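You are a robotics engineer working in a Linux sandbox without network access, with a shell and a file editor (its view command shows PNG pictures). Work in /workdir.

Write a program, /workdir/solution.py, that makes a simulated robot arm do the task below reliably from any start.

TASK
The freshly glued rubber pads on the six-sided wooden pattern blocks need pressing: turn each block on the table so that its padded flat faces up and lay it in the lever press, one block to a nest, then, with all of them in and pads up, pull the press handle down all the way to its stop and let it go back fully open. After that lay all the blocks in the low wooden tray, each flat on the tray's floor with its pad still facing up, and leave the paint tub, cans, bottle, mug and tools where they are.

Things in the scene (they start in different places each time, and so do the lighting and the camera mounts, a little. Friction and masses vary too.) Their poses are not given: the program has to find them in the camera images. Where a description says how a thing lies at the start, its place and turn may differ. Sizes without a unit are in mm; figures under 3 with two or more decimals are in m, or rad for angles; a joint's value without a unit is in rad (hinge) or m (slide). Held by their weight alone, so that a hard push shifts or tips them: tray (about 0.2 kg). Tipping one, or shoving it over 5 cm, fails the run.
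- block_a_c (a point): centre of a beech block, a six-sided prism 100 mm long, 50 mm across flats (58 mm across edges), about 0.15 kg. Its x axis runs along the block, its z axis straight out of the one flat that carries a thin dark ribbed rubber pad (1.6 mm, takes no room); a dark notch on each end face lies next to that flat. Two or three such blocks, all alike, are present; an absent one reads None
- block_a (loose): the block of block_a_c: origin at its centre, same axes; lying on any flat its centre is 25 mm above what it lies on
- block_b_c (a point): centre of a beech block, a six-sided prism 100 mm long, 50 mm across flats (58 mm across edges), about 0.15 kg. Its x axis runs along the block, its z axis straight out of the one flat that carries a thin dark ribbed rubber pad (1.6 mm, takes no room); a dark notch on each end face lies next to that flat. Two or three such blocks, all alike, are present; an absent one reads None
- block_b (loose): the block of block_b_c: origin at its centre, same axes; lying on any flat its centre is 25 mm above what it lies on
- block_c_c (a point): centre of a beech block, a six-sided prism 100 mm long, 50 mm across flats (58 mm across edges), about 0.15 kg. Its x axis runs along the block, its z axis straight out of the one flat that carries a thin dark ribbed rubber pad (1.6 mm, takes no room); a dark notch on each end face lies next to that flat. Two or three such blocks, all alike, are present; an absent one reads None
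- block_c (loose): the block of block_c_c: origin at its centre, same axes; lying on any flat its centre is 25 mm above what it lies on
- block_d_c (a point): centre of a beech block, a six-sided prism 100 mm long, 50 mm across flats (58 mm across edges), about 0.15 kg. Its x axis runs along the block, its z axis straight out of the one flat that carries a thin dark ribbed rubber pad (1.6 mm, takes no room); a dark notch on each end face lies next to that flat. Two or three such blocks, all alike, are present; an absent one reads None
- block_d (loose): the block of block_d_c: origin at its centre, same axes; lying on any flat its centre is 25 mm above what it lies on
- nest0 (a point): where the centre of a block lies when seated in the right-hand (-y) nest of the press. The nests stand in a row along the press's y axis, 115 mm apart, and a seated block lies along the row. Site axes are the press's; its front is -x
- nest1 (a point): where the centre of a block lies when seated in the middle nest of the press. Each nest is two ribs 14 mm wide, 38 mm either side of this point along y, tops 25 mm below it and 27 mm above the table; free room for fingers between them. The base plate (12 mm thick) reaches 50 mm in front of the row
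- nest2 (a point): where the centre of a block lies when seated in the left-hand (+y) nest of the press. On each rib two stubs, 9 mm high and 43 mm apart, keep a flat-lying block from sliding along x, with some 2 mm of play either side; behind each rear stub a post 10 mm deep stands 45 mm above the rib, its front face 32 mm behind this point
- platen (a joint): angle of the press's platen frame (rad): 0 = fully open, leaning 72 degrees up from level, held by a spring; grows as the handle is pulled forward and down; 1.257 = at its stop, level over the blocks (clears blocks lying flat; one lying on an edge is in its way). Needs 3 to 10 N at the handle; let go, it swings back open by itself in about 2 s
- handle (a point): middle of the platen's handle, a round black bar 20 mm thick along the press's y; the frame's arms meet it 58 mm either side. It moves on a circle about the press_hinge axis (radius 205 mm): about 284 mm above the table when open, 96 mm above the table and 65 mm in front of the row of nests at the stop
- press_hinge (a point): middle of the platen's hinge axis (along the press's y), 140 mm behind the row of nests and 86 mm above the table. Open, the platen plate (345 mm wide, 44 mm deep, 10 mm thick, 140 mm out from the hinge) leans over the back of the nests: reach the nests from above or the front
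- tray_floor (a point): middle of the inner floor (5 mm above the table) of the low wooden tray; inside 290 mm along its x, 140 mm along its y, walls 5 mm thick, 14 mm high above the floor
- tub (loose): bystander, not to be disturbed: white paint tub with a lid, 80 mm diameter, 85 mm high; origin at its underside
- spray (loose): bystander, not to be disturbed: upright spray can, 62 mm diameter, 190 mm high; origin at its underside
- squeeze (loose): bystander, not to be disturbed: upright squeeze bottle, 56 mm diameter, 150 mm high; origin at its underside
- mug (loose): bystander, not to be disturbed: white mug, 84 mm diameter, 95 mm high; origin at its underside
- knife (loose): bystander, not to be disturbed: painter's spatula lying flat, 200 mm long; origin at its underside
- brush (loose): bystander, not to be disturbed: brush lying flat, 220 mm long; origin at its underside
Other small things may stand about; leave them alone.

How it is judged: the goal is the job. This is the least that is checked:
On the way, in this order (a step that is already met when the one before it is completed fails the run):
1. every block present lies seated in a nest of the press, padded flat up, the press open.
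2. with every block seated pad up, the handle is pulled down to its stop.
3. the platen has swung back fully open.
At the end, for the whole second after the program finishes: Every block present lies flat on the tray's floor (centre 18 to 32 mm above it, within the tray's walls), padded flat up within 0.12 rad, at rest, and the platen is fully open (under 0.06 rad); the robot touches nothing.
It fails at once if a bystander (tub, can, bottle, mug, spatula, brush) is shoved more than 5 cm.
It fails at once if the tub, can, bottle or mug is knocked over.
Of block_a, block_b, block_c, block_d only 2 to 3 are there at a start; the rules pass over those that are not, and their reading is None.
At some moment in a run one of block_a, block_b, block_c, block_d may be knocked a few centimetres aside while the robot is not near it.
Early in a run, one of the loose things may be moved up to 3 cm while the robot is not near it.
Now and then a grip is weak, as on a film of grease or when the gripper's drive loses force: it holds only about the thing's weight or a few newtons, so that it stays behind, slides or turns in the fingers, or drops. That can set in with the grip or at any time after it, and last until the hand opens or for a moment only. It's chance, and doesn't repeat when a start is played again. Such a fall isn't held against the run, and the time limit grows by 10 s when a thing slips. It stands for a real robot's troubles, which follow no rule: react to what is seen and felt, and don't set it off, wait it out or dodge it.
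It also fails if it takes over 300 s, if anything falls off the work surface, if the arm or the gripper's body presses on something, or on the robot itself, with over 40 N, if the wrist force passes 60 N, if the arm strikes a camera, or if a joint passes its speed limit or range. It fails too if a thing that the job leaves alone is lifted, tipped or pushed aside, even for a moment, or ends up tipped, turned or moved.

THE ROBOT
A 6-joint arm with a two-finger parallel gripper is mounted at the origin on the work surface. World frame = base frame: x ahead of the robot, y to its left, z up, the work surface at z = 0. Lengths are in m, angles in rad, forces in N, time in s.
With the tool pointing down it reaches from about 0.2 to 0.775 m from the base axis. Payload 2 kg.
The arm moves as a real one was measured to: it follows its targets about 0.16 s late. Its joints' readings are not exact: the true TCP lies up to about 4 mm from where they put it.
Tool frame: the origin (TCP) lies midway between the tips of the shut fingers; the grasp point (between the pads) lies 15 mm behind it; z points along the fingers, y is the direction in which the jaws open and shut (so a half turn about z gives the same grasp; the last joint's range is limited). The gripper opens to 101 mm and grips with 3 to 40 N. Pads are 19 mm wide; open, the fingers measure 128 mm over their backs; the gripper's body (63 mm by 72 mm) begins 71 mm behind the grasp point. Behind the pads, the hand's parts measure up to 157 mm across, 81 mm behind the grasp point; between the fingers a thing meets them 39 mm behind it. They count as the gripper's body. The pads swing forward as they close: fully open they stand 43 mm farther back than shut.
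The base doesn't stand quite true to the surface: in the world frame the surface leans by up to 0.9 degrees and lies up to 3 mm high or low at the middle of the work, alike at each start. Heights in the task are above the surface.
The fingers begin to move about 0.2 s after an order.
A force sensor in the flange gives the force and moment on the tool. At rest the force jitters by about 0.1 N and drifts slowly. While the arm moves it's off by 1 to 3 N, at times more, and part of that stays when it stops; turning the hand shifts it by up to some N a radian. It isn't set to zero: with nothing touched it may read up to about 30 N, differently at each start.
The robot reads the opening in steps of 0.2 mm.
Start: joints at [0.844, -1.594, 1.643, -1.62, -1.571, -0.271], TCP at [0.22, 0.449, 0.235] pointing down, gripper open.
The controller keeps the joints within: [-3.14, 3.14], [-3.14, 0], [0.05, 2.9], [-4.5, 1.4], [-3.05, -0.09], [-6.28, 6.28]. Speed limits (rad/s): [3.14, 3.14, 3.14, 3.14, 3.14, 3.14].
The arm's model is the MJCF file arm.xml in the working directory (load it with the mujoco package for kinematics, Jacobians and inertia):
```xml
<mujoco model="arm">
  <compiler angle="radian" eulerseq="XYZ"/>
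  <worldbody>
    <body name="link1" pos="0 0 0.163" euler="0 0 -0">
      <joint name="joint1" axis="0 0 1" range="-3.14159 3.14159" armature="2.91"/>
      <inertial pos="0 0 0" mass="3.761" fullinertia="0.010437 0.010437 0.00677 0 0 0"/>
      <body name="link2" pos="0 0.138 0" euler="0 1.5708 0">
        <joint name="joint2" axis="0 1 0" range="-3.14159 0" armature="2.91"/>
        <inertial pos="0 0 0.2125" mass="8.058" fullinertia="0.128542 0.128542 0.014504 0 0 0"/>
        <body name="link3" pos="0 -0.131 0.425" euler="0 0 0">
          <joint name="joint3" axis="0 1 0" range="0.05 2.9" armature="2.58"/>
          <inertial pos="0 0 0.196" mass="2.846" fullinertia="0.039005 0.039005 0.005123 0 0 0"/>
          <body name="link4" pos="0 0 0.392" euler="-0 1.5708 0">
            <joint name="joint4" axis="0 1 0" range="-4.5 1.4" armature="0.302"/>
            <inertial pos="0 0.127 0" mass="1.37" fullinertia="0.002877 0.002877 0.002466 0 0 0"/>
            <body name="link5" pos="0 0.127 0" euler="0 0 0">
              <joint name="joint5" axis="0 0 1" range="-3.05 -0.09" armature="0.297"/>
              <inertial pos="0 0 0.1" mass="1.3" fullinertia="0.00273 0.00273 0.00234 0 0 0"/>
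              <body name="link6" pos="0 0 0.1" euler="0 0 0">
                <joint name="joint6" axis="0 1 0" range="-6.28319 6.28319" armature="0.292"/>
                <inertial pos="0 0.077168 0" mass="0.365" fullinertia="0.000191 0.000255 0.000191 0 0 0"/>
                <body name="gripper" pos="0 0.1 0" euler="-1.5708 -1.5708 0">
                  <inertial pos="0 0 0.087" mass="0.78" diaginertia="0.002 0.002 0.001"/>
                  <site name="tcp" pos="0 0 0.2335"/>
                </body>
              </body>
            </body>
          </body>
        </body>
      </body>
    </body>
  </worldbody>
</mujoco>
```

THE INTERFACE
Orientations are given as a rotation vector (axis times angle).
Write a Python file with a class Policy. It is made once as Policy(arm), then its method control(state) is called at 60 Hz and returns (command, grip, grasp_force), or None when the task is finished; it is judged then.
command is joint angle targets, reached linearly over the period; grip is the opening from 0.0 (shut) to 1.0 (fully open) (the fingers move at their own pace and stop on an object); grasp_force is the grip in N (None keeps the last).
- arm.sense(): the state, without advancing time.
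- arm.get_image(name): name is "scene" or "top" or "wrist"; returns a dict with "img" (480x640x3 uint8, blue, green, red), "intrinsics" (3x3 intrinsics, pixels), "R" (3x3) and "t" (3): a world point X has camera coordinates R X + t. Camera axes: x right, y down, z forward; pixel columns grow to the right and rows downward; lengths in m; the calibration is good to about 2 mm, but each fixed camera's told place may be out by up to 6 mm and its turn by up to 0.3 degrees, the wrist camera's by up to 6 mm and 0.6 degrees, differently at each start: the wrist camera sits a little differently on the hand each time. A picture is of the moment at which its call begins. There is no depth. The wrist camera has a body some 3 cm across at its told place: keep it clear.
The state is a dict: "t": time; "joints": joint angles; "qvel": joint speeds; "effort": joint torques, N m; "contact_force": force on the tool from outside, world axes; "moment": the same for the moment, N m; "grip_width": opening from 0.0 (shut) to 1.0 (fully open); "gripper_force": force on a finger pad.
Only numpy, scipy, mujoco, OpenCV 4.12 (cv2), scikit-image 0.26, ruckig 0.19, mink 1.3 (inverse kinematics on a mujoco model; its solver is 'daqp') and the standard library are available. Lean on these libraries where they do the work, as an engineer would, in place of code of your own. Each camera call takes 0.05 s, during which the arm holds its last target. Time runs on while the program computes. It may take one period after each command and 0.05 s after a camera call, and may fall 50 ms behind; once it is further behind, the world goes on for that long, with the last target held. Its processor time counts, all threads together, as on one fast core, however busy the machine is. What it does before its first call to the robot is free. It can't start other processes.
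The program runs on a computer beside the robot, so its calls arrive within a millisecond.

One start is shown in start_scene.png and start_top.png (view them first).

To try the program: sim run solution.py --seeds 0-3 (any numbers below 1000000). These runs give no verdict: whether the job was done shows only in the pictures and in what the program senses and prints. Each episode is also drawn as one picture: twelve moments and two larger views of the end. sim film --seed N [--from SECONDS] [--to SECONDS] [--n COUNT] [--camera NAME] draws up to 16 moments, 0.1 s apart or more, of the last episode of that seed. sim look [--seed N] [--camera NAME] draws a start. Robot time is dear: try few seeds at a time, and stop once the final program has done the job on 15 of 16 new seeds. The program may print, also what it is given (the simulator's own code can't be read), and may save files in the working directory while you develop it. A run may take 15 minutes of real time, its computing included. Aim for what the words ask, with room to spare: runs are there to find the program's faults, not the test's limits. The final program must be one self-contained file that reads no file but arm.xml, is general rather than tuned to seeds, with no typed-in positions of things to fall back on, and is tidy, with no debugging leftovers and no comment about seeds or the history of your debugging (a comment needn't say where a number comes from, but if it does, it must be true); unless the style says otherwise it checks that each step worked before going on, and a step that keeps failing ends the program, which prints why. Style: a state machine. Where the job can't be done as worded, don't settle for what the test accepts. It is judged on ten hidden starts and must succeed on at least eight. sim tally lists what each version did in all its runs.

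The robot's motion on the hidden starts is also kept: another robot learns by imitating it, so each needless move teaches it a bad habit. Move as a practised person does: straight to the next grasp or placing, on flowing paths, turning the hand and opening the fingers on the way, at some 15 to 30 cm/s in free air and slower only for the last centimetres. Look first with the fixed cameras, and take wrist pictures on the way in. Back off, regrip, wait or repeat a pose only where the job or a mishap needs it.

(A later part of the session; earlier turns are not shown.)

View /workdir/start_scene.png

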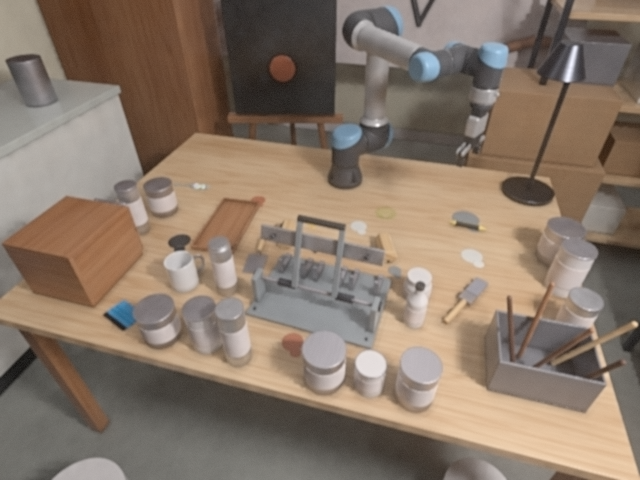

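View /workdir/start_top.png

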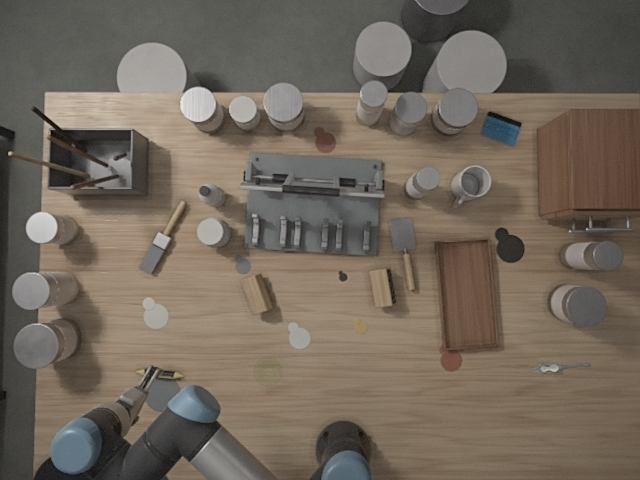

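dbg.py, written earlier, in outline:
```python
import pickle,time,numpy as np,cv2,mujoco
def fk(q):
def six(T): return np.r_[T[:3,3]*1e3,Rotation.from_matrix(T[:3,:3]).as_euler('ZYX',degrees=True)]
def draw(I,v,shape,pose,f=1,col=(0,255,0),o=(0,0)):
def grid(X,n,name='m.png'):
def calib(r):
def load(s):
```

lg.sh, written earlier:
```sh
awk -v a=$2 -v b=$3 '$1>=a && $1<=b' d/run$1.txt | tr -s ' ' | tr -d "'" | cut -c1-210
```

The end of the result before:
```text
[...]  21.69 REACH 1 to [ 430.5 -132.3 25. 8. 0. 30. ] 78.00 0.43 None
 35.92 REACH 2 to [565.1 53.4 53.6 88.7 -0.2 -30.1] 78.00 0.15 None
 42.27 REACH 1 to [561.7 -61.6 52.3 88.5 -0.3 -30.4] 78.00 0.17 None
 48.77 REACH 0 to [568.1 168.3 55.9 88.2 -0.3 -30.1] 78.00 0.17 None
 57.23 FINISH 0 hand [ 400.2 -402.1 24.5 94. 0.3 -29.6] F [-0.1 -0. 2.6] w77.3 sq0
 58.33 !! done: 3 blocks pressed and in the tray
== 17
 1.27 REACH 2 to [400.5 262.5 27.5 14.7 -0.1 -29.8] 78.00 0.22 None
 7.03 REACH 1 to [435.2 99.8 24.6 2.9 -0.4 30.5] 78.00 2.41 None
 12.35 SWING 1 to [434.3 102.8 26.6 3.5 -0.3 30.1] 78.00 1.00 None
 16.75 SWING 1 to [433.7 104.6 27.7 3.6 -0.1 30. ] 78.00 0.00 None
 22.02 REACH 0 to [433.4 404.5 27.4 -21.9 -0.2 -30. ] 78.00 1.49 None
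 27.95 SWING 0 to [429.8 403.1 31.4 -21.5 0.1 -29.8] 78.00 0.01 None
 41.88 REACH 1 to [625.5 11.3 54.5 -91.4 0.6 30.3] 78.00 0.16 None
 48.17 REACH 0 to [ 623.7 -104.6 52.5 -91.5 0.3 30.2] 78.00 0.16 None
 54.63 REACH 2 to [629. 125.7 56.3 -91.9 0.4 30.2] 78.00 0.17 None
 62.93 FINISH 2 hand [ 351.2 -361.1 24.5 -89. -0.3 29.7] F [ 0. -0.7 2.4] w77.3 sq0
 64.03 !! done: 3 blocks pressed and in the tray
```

```bash
cd /workdir && sh lg.sh 15 0 13; sh lg.sh 15 76 82; grep k_block d/run1[467].txt | tr -s ' ' | cut -c1-70 | head -40; cat show.py; python3 show.py 15 2 3 4 13 33 42 46 48 47
```

View /workdir/m.png

```text
 1.05 e_block #2 2 True [0.46/1.0, L0.84] [397.7 385.5 25.3 13.5 -0.2 60.1] d [ 4.2 -5.3 0.2] -2.00 None 8ms
 1.05 k_block #2 2 None [0.46/1.0, L0.84] [397.7 385.5 25.3 13.5 -0.2 60.1] d [ 4.2 -5.3 0.2] -2.00 None 14ms
 1.07 REACH 2 hand [220.1 449. 243.3 63.9 0. -0. ] F [ 0.3 -0.2 -0.1] w101.0 sq0 to [397.7 385.5 25.3 13.5 -0.2 30.1] 78.00 0.22 None
 1.83 e_block #3 2 False [0.33/1.0] [397.7 385.5 25.3 13.5 -0.2 60.1] d [0. 0. 0.] -2.00 None 8ms
 1.83 h_block #3 2 True [0.43/1.0, 0.33/1.0, 0.33/1.0, 0.24/0.8, 0.14/0.7, 0.26/1.0, 0.16/1.0, 0.14/1.0] [396.7 389. 27.7 13.2 -2.7 74.1] d [-1. 3.5 2.3] -2.00 None 369ms
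 3.05 e_block #4 2 True [0.48/1.0, L0.98] [394.1 389.4 27.2 13.6 -0.6 60.1] d [-2.7 0.4 -0.5] -2.00 None 12ms
 3.42 !! the hand met something
 3.42 RECOVER 2 hand [396.5 387. 31.2 13.2 -2.3 42.2] F [-0.3 -9. 13.6] w78.1 sq8
 5.23 SEARCH 2 hand [406.8 331.5 159.7 13.2 -2.3 42.2] F [ 0.3 -0.4 -0.1] w78.1 sq0
 5.23 h_block #5 2 True [0.40/0.9, 0.35/1.0, 0.40/1.0, 0.49/1.0, L0.96, 0.49/1.0, L0.96, 0.23/1.0] [393.8 389.1 27.6 13.4 -0.6 59.9] d [-0.2 -0.3 0.4] -1.70 None 582ms
 5.23 REACH 2 hand [406.8 331.5 159.7 13.2 -2.3 42.2] F [0. 0. 0.] w78.1 sq0 to [393.8 389.1 27.6 13.4 -0.6 29.9] 78.00 0.00 None
 5.87 e_block #6 2 True [0.54/1.0] [394.4 387.8 30.3 13.7 -0.3 60. ] d [ 0.6 -1.3 2.7] -2.00 None 8ms
 6.52 e_block #7 2 True [0.46/1.0, L0.97] [393.8 388.3 27.4 13.9 0.2 59.7] d [-0.7 0.5 -2.9] -2.00 None 12ms
 7.85 GRASP 2 hand [393.9 387.7 29.7 13.9 0.2 29.7] F [ 0.5 -0.6 0.3] w78.1 sq0
 8.37 CARRY 2 hand [393.8 389. 28.2 14. 0.2 29.8] F [-2.9 2.3 8.1] w49.7 sq23
 9.67 re_held #10 2 True [0.63/0.5] [483.9 266.8 125.5 46.6 -1.4 32.8] d [0.8 0.5 2.4] -2.00 None 7ms
 9.67 fixture #10 F False [0.31/0.5] [596.6 36.4 0.3 -4.1 -0. 0. ] d [0. 0. 0.] 18ms
 10.28 re_held #11 2 True [0.70/0.5] [579. 161.6 117.1 83.4 -0.8 2.3] d [-0.2 0.3 0.3] -2.00 None 4ms
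 10.28 fixture #11 F True [0.52/0.2] [595.8 36.8 3.7 -4. -1.1 -0.1] d [-0.8 0.4 3.4] 12ms
 10.35 e_block #11 1 True [0.43/0.6, 0.39/0.6, L0.27] [439.8 80.2 23.9 22.3 -0.1 179.8] d [ 0.8 -2.2 -1.1] -1.21 None 16ms
 10.37 SET_DOWN 2 hand [586.2 155.2 106.1 84.2 0.7 -29.1] F [ 0. 0.1 -1.8] w49.5 sq25 to [603.9 150.5 53.5 85.2 1.3 -31.3] 78.00 0.83 nest
 11.03 RELEASE 2 hand [603.1 150.5 55. 85.2 1.3 -31.3] F [-3.1 -1.7 5.4] w49.5 sq26
 11.38 e_block #12 2 True [0.70/0.7, 0.72/0.7] [601.2 151.4 56.9 85.7 -0.5 -0.5] d [-0.8 -0.3 -0.1] -2.00 nest 12ms
 11.47 REACH 1 hand [603.1 150.5 55.5 85.2 1.3 -31.3] F [ 0. -0.2 2.7] w77.3 sq0 to [439.8 80.2 23.9 22.3 -0.1 29.8] 78.00 2.29 None
 12.80 e_block #13 2 False [0.33/0.9, 0.38/0.9] [601.2 151.4 56.9 85.7 -0.5 -0.5] d [0. 0. 0.] -2.00 nest 12ms
 12.80 h_block #13 2 True [0.45/1.0, 0.24/1.0, 0.21/1.0, 0.34/0.9, 0.17/1.0, 0.46/1.0, 0.26/1.0, 0.26/1.0] [597.3 156.4 68.6 83.5 10.3 7. ] d [-3.9 4.9 11.7] -2.00 None 504ms
 76.90 re_held #80 2 True [0.72/0.5] [ 371.9 -194.6 125.6 88. -0.7 -0.1] d [-1. -0.6 1.2] -2.00 None 8ms
 76.90 fixture #80 F True [0.39/0.4] [ 402.4 -329.8 -9.2 -1.2 -0.2 0.8] d [ 2.1 -3.5 -0.9] 8ms
 76.97 e_block #80 1 True [0.36/0.7, 0.38/0.6, L0.99] [ 482.8 -328.9 29.4 87.5 -0. -0.1] d [-2.7 -0. 0.9] -2.00 tray 16ms
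 77.62 re_held #81 2 True [0.75/0.6] [ 304.6 -324.9 104.7 88.9 -0.1 -0.2] d [-0.2 -0.1 0.5] -2.00 None 8ms
 77.62 fixture #81 F True [0.55/0.5] [ 404.3 -326.1 -8.9 -1.5 -0.4 0.8] d [1.9 3.7 0.3] 8ms
 77.68 e_block #81 1 True [0.37/0.9, 0.51/0.9, L0.94] [ 483.2 -329. 23.4 88.6 -0.5 8.7] d [ 0.5 -0. -6. ] -2.00 None 17ms
 77.70 SET_DOWN 2 hand [ 308.7 -326.2 88.9 -91.3 -0.5 29.8] F [ 0.2 0.3 -2.3] w49.5 sq26 to [ 330.3 -323.6 19.4 -91.8 -0.7 29.6] 78.00 0.54 tray
 78.42 RELEASE 2 hand [ 329.5 -323.5 23.3 -91.8 -0.7 29.6] F [-0. -1.3 5.1] w49.5 sq26
 78.77 e_block #82 2 True [0.69/0.7, 0.69/0.7] [ 328.7 -324. 24. 88.1 -0.6 -0.4] d [ 0.3 0.2 -0.9] -2.00 tray 12ms
 78.85 REACH 1 hand [ 329.5 -323.5 23.8 -91.8 -0.7 29.6] F [ 0.6 -0.1 2.9] w77.3 sq0 to [ 483.2 -329. 23.4 -91.4 0.5 -38.7] 78.00 0.54 None
 80.33 e_block #83 1 True [0.54/0.8, 0.58/0.8] [ 488. -329. 25.7 88.7 -0.8 -1.4] d [ 4.7 -0.1 2.3] -2.00 tray 12ms
 80.42 FINISH 1 hand [ 440.2 -328.2 125.4 -91.7 0.4 -13.3] F [ 2.5 -0.9 0.4] w78.1 sq0
 81.13 !! done: 3 blocks pressed and in the tray
d/run14.txt: 1.09 k_block #2 1 None ['0.48/1.0', 'L0.89'] [340.1 288.5
d/run14.txt: 34.77 k_block #39 0 None ['0.71/1.0'] [609. -98.4 51.9 93
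d/run14.txt: 34.84 k_block #39 1 None ['0.55/0.8'] [596.2 131.6 56.1 9
d/run14.txt: 34.86 k_block #39 2 None ['0.73/1.0'] [603.1 16.7 53.4 92
d/run14.txt: 36.19 k_block #40 0 None ['0.67/1.0'] [609. -98.4 51.9 93
d/run14.txt: 36.26 k_block #40 1 None ['0.58/0.4'] [596.2 131.6 56.1 9
d/run14.txt: 36.27 k_block #40 2 None ['0.66/1.0'] [603.1 16.7 53.4 92
d/run14.txt: 40.36 k_block #41 0 None ['0.67/1.0'] [609. -98.4 51.9 93
d/run14.txt: 40.42 k_block #41 1 None ['0.57/0.4'] [596.2 131.6 56.1 9
d/run14.txt: 40.44 k_block #41 2 None ['0.67/1.0'] [603.1 16.7 53.4 92
d/run14.txt: 42.11 k_block #43 0 None ['0.68/0.9'] [609. -98.4 51.9 93
d/run14.txt: 42.17 k_block #43 1 None ['0.62/0.9'] [596.2 131.6 56.1 9
d/run16.txt: 0.00 k_block #2 0 None ['0.62/1.0', '0.63/1.0'] [447.4 41
d/run16.txt: 1.01 k_block #2 2 None ['0.56/1.0', '0.58/1.0'] [ 408.6 2
d/run16.txt: 29.68 k_block #32 0 None ['0.69/0.9'] [568.1 168.3 55.9 8
d/run16.txt: 29.74 k_block #32 1 None ['0.64/0.6'] [561.7 -61.6 52.3 8
d/run16.txt: 29.76 k_block #32 2 None ['0.64/1.0'] [565.1 53.4 53.6 88
d/run16.txt: 31.09 k_block #33 0 None ['0.73/1.0'] [568.1 168.3 55.9 8
d/run16.txt: 31.16 k_block #33 1 None ['0.60/0.9'] [561.7 -61.6 52.3 8
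d/run16.txt: 31.18 k_block #33 2 None ['0.67/1.0'] [565.1 53.4 53.6 88
d/run16.txt: 35.29 k_block #34 0 None ['0.72/1.0'] [568.1 168.3 55.9 8
d/run16.txt: 35.36 k_block #34 1 None ['0.60/0.9'] [561.7 -61.6 52.3 8
d/run16.txt: 35.38 k_block #34 2 None ['0.66/1.0'] [565.1 53.4 53.6 88
d/run17.txt: 0.00 k_block #2 0 None ['0.62/1.0', '0.55/1.0'] [433.4 40
d/run17.txt: 1.25 k_block #2 2 None ['0.48/0.9', '0.53/0.9'] [400.5 26
d/run17.txt: 35.63 k_block #36 0 None ['0.76/1.0'] [ 623.7 -104.6 52.5
d/run17.txt: 35.70 k_block #36 1 None ['0.74/1.0'] [625.5 11.3 54.5 88
d/run17.txt: 35.72 k_block #36 2 None ['0.76/0.7'] [629. 125.7 56.3 -9
d/run17.txt: 37.05 k_block #37 0 None ['0.69/0.9'] [ 623.7 -104.6 52.5
d/run17.txt: 37.12 k_block #37 1 None ['0.71/1.0'] [625.5 11.3 54.5 88
d/run17.txt: 37.13 k_block #37 2 None ['0.64/0.4'] [629. 125.7 56.3 -9
d/run17.txt: 41.25 k_block #38 0 None ['0.68/0.9'] [ 623.7 -104.6 52.5
d/run17.txt: 41.32 k_block #38 1 None ['0.72/1.0'] [625.5 11.3 54.5 88
d/run17.txt: 41.33 k_block #38 2 None ['0.67/0.4'] [629. 125.7 56.3 -9
d/run17.txt: 43.00 k_block #40 0 None ['0.72/0.9'] [ 623.7 -104.6 52.5
d/run17.txt: 43.07 k_block #40 2 None ['0.64/0.9'] [629. 125.7 56.3 -9
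from dbg import *
import sys
TR,P=load(sys.argv[1]);X=[];ks=sys.argv[2:];f=1.5 if len(ks)<=4 else 1
for k in ks:
    p=P[int(k)];v=view(p);I=v.img.copy();cv2.drawContours(I,cv2.findContours(v.hidden,1,1)[0],-1,(255,0,0),1);I=cv2.resize(I,None,fx=f,fy=f,interpolation=2);K=[]
    for n,pose,sc,*_ in sorted(p['fits'],key=lambda a:-a[2]):
        if all(distance(pose,q)>.04 or (n[-5:]!=m[-5:]) for m,q in K):K.append((n,pose));draw(I,v,globals()[n],pose,f,(0,255,0) if sc>.45 else (0,0,255))
    cv2.putText(I,f"#{k} {p['t']:.1f}",(5,20),0,.6,(0,255,255),2);X.append(I)
grid(X,2 if len(ks)<=4 else 3)
```

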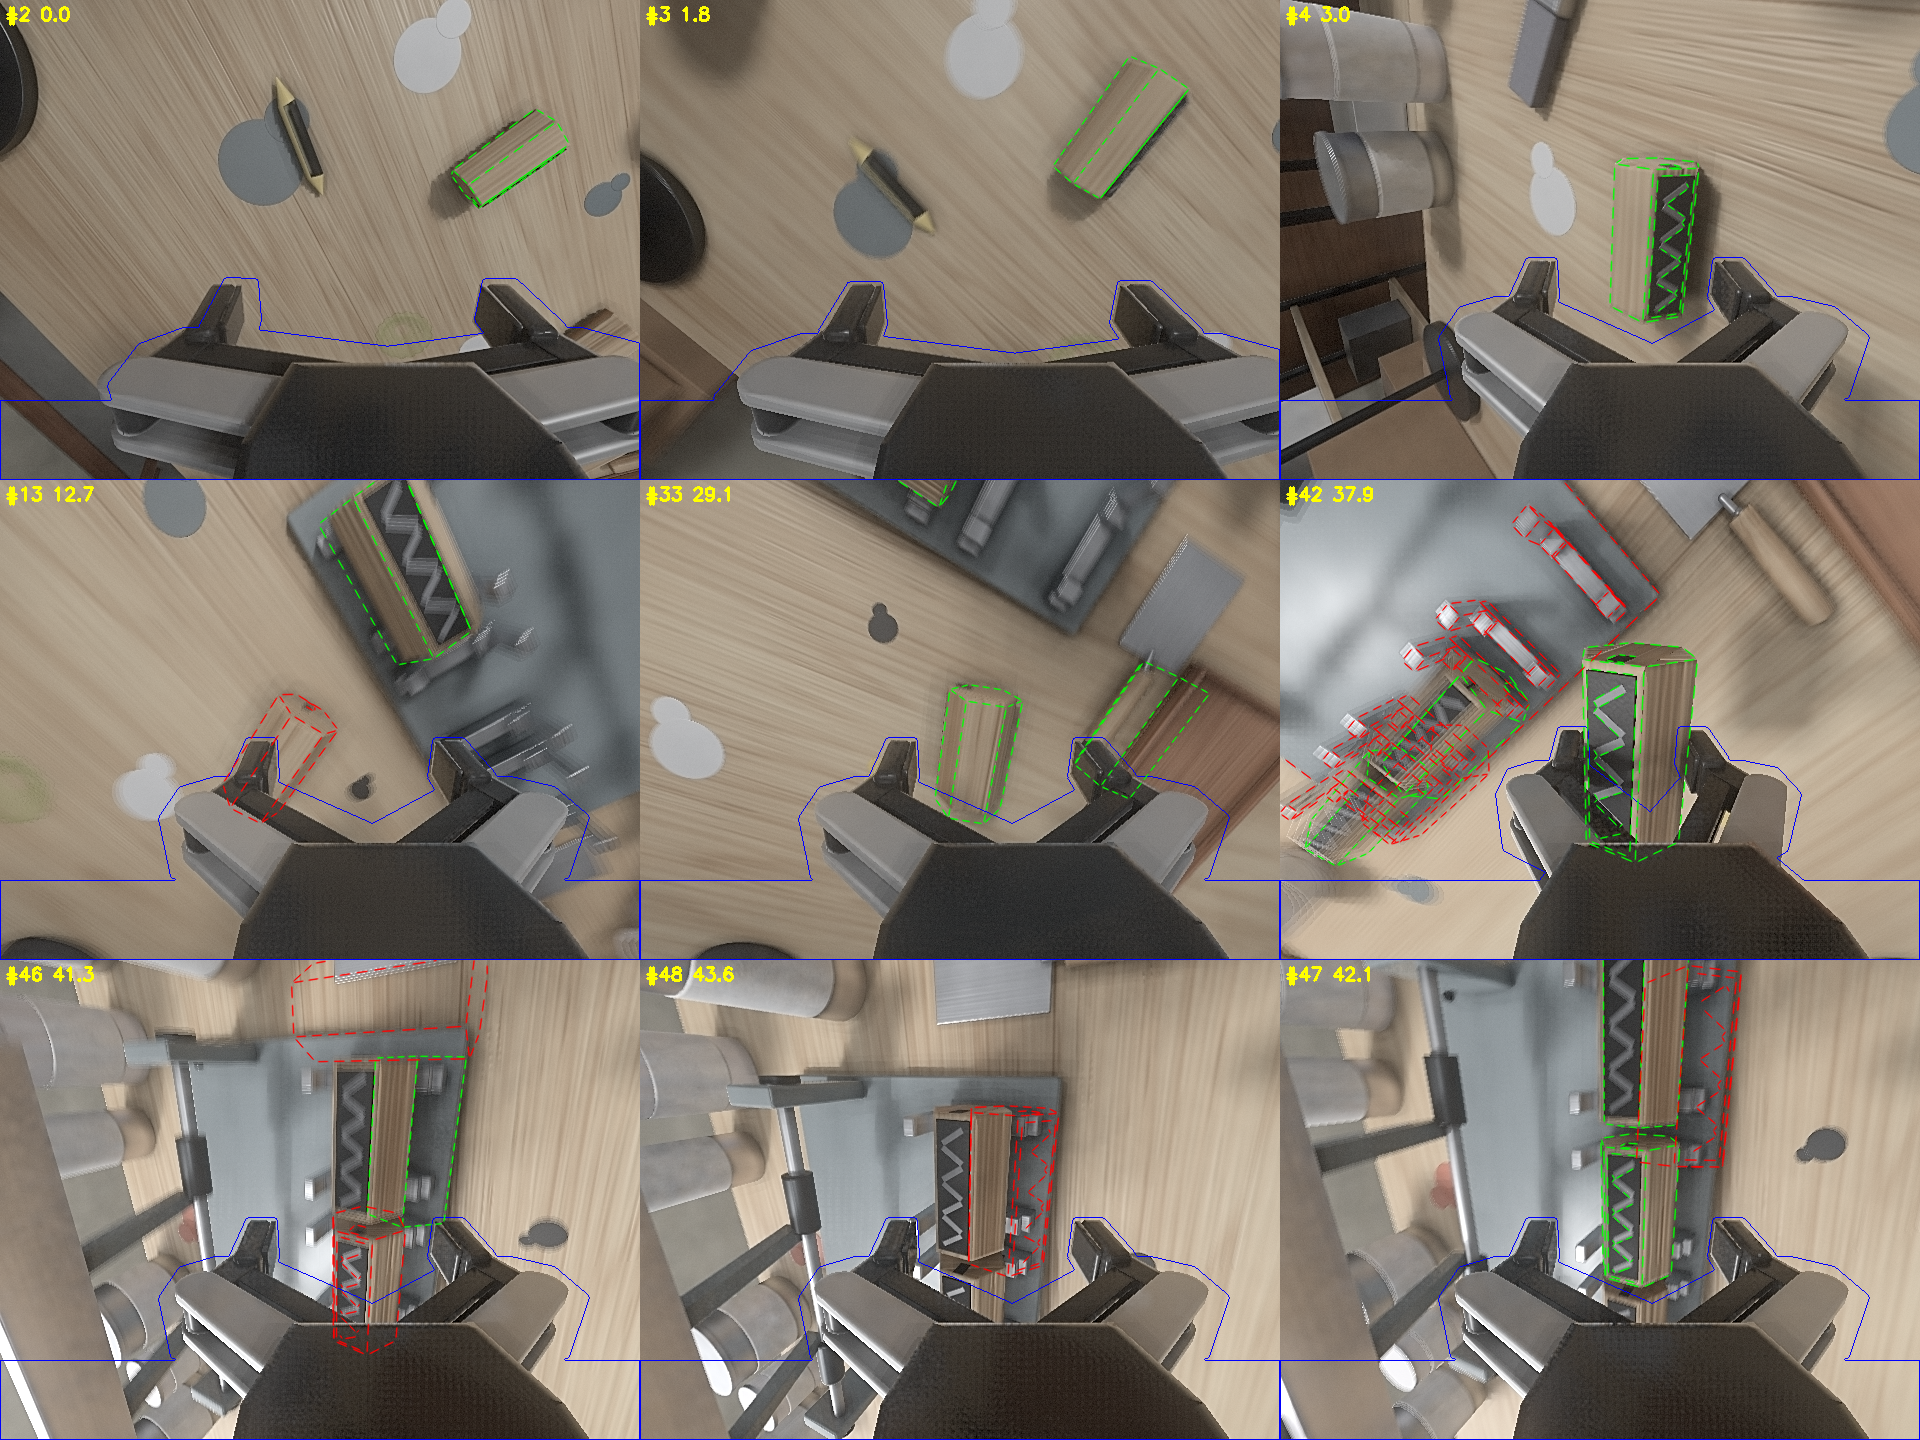

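```bash
cd /workdir && cat > t16.py <<'E'
from dbg import *
import re
np.set_printoptions(precision=2)
def flow(TR,p,pt):
    v=view(p);t=p['t'];q=lambda t:np.array([np.interp(t,TR[:,0],TR[:,12+j]) for j in range(6)])
    M=fk(q(t))@inverse(fk(q(t-.03)));return (v.project(pt)-v.project(transform(M,pt)))/.03
if __name__=='__main__':
  ALL={}
  for s in (3,5,7,8,9,10,14,15,16,17):
    TR,P=load(s);st='';A=[];n=0;last=None
    for l in open(f'd/run{s}.txt'):
        w=l.split()
        if w[1].isupper():st=w[1];n=0
        m=re.search(r"(e_block|fixture) #(\d+) \S+ \w+ \['([\d.]+)/.*?\] \[(.*?)\]",l)
        if m:
            k=int(m[2]);pt=np.array(m[4].split()[:3],float)/1e3;f=np.linalg.norm(flow(TR,P[k],pt))
            if k!=last:n+=1;ALL.setdefault((st,min(n,3),m[1]),[]).append((f,float(m[3]),s))
            last=k
            if m[1]=='e_block':A.append((f,float(m[3])))
    A=np.array(A);print(s,[round(float(np.median(np.r_[A[(A[:,0]>=a)&(A[:,0]<b),1]])),2) if ((A[:,0]>=a)&(A[:,0]<b)).any() else None for a,b in((0,40),(40,100),(100,200),(200,350),(350,2000))])
  for k,v in ALL.items():v=np.array(v);print(k,len(v),np.percentile(v[:,0],[10,50,90]).round(),np.percentile(v[:,1],[0,10,50]),'s15',[(int(a),float(b)) for a,b,c in v if c==15])
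  TR,P=load(15);F=np.linalg.norm(TR[:,7:10],axis=1);print([(round(t,1),int(f)) for t,f in zip(TR[F>32,0],F[F>32])][::3])
E
python3 t16.py
```

```text
3 [0.63, 0.67, 0.63, 0.58, None]
5 [0.66, 0.69, 0.55, 0.6, 0.47]
7 [0.61, 0.52, 0.59, 0.58, 0.64]
8 [0.69, 0.59, 0.46, 0.53, 0.38]
9 [0.59, 0.46, 0.53, 0.49, 0.53]
10 [0.65, 0.66, 0.6, 0.64, 0.59]
14 [0.61, 0.74, 0.51, 0.59, 0.55]
15 [0.64, 0.57, 0.45, 0.39, 0.33]
16 [0.64, 0.55, 0.57, 0.61, 0.65]
17 [0.62, 0.68, 0.64, 0.6, 0.58]
('', 1, 'e_block') 10 [0. 0. 0.] [0.46 0.48 0.59] s15 [(0, 0.46)]
('REACH', 1, 'e_block') 67 [ 56. 243. 462.] [0.22 0.38 0.57] s15 [(172, 0.33), (3, 0.54), (378, 0.33), (441, 0.38), (230, 0.43), (215, 0.48), (421, 0.33), (61, 0.69), (242, 0.38), (238, 0.37), (125, 0.54)]
('REACH', 2, 'e_block') 65 [ 53. 122. 214.] [0.25 0.44 0.59] s15 [(116, 0.48), (76, 0.46), (109, 0.43), (292, 0.44), (5, 0.25), (223, 0.39), (134, 0.59), (18, 0.66), (25, 0.56)]
('RELEASE', 1, 'e_block') 81 [0. 1. 2.] [0.43 0.55 0.66] s15 [(0, 0.7), (1, 0.58), (1, 0.53), (0, 0.64), (0, 0.49), (1, 0.76), (1, 0.66), (1, 0.69), (1, 0.69)]
('SWING', 1, 'e_block') 30 [2. 3. 6.] [0.47 0.5  0.59] s15 [(4, 0.47), (3, 0.5), (6, 0.64)]
('CARRY', 1, 'fixture') 60 [179. 411. 677.] [0.31 0.43 0.55] s15 [(905, 0.31), (360, 0.43), (62, 0.5), (441, 0.38), (750, 0.54), (594, 0.37), (439, 0.39)]
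('CARRY', 2, 'fixture') 59 [ 40. 114. 182.] [0.42 0.48 0.53] s15 [(176, 0.52), (122, 0.46), (7, 0.51), (181, 0.51), (143, 0.52), (105, 0.53), (109, 0.55)]
('REACH_HANDLE', 1, 'fixture') 11 [28. 57. 97.] [0.44 0.46 0.52] s15 [(52, 0.44)]
('REACH', 3, 'e_block') 21 [ 36.  99. 155.] [0.29 0.34 0.44] s15 [(98, 0.44), (155, 0.33), (2, 0.44), (106, 0.36)]
('REACH_HANDLE', 2, 'e_block') 1 [1. 1. 1.] [0.67 0.67 0.67] s15 [(0, 0.67)]
('LEAVE_HANDLE', 1, 'e_block') 1 [22. 22. 22.] [0.67 0.67 0.67] s15 [(22, 0.67)]
[(np.float64(3.4), 32), (np.float64(33.8), 33), (np.float64(45.2), 39), (np.float64(45.2), 51), (np.float64(45.3), 50), (np.float64(45.3), 50), (np.float64(45.4), 51), (np.float64(45.4), 51), (np.float64(45.5), 50), (np.float64(45.5), 49), (np.float64(45.6), 48), (np.float64(45.6), 46), (np.float64(45.7), 45), (np.float64(45.7), 44), (np.float64(45.8), 43), (np.float64(45.8), 44), (np.float64(45.9), 44), (np.float64(45.9), 44), (np.float64(46.0), 44), (np.float64(46.0), 44), (np.float64(46.1), 44), (np.float64(46.1), 45), (np.float64(46.2), 45), (np.float64(46.2), 45), (np.float64(46.3), 45), (np.float64(46.3), 45), (np.float64(46.4), 45), (np.float64(46.4), 46), (np.float64(46.5), 44), (np.float64(46.5), 33)]
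```

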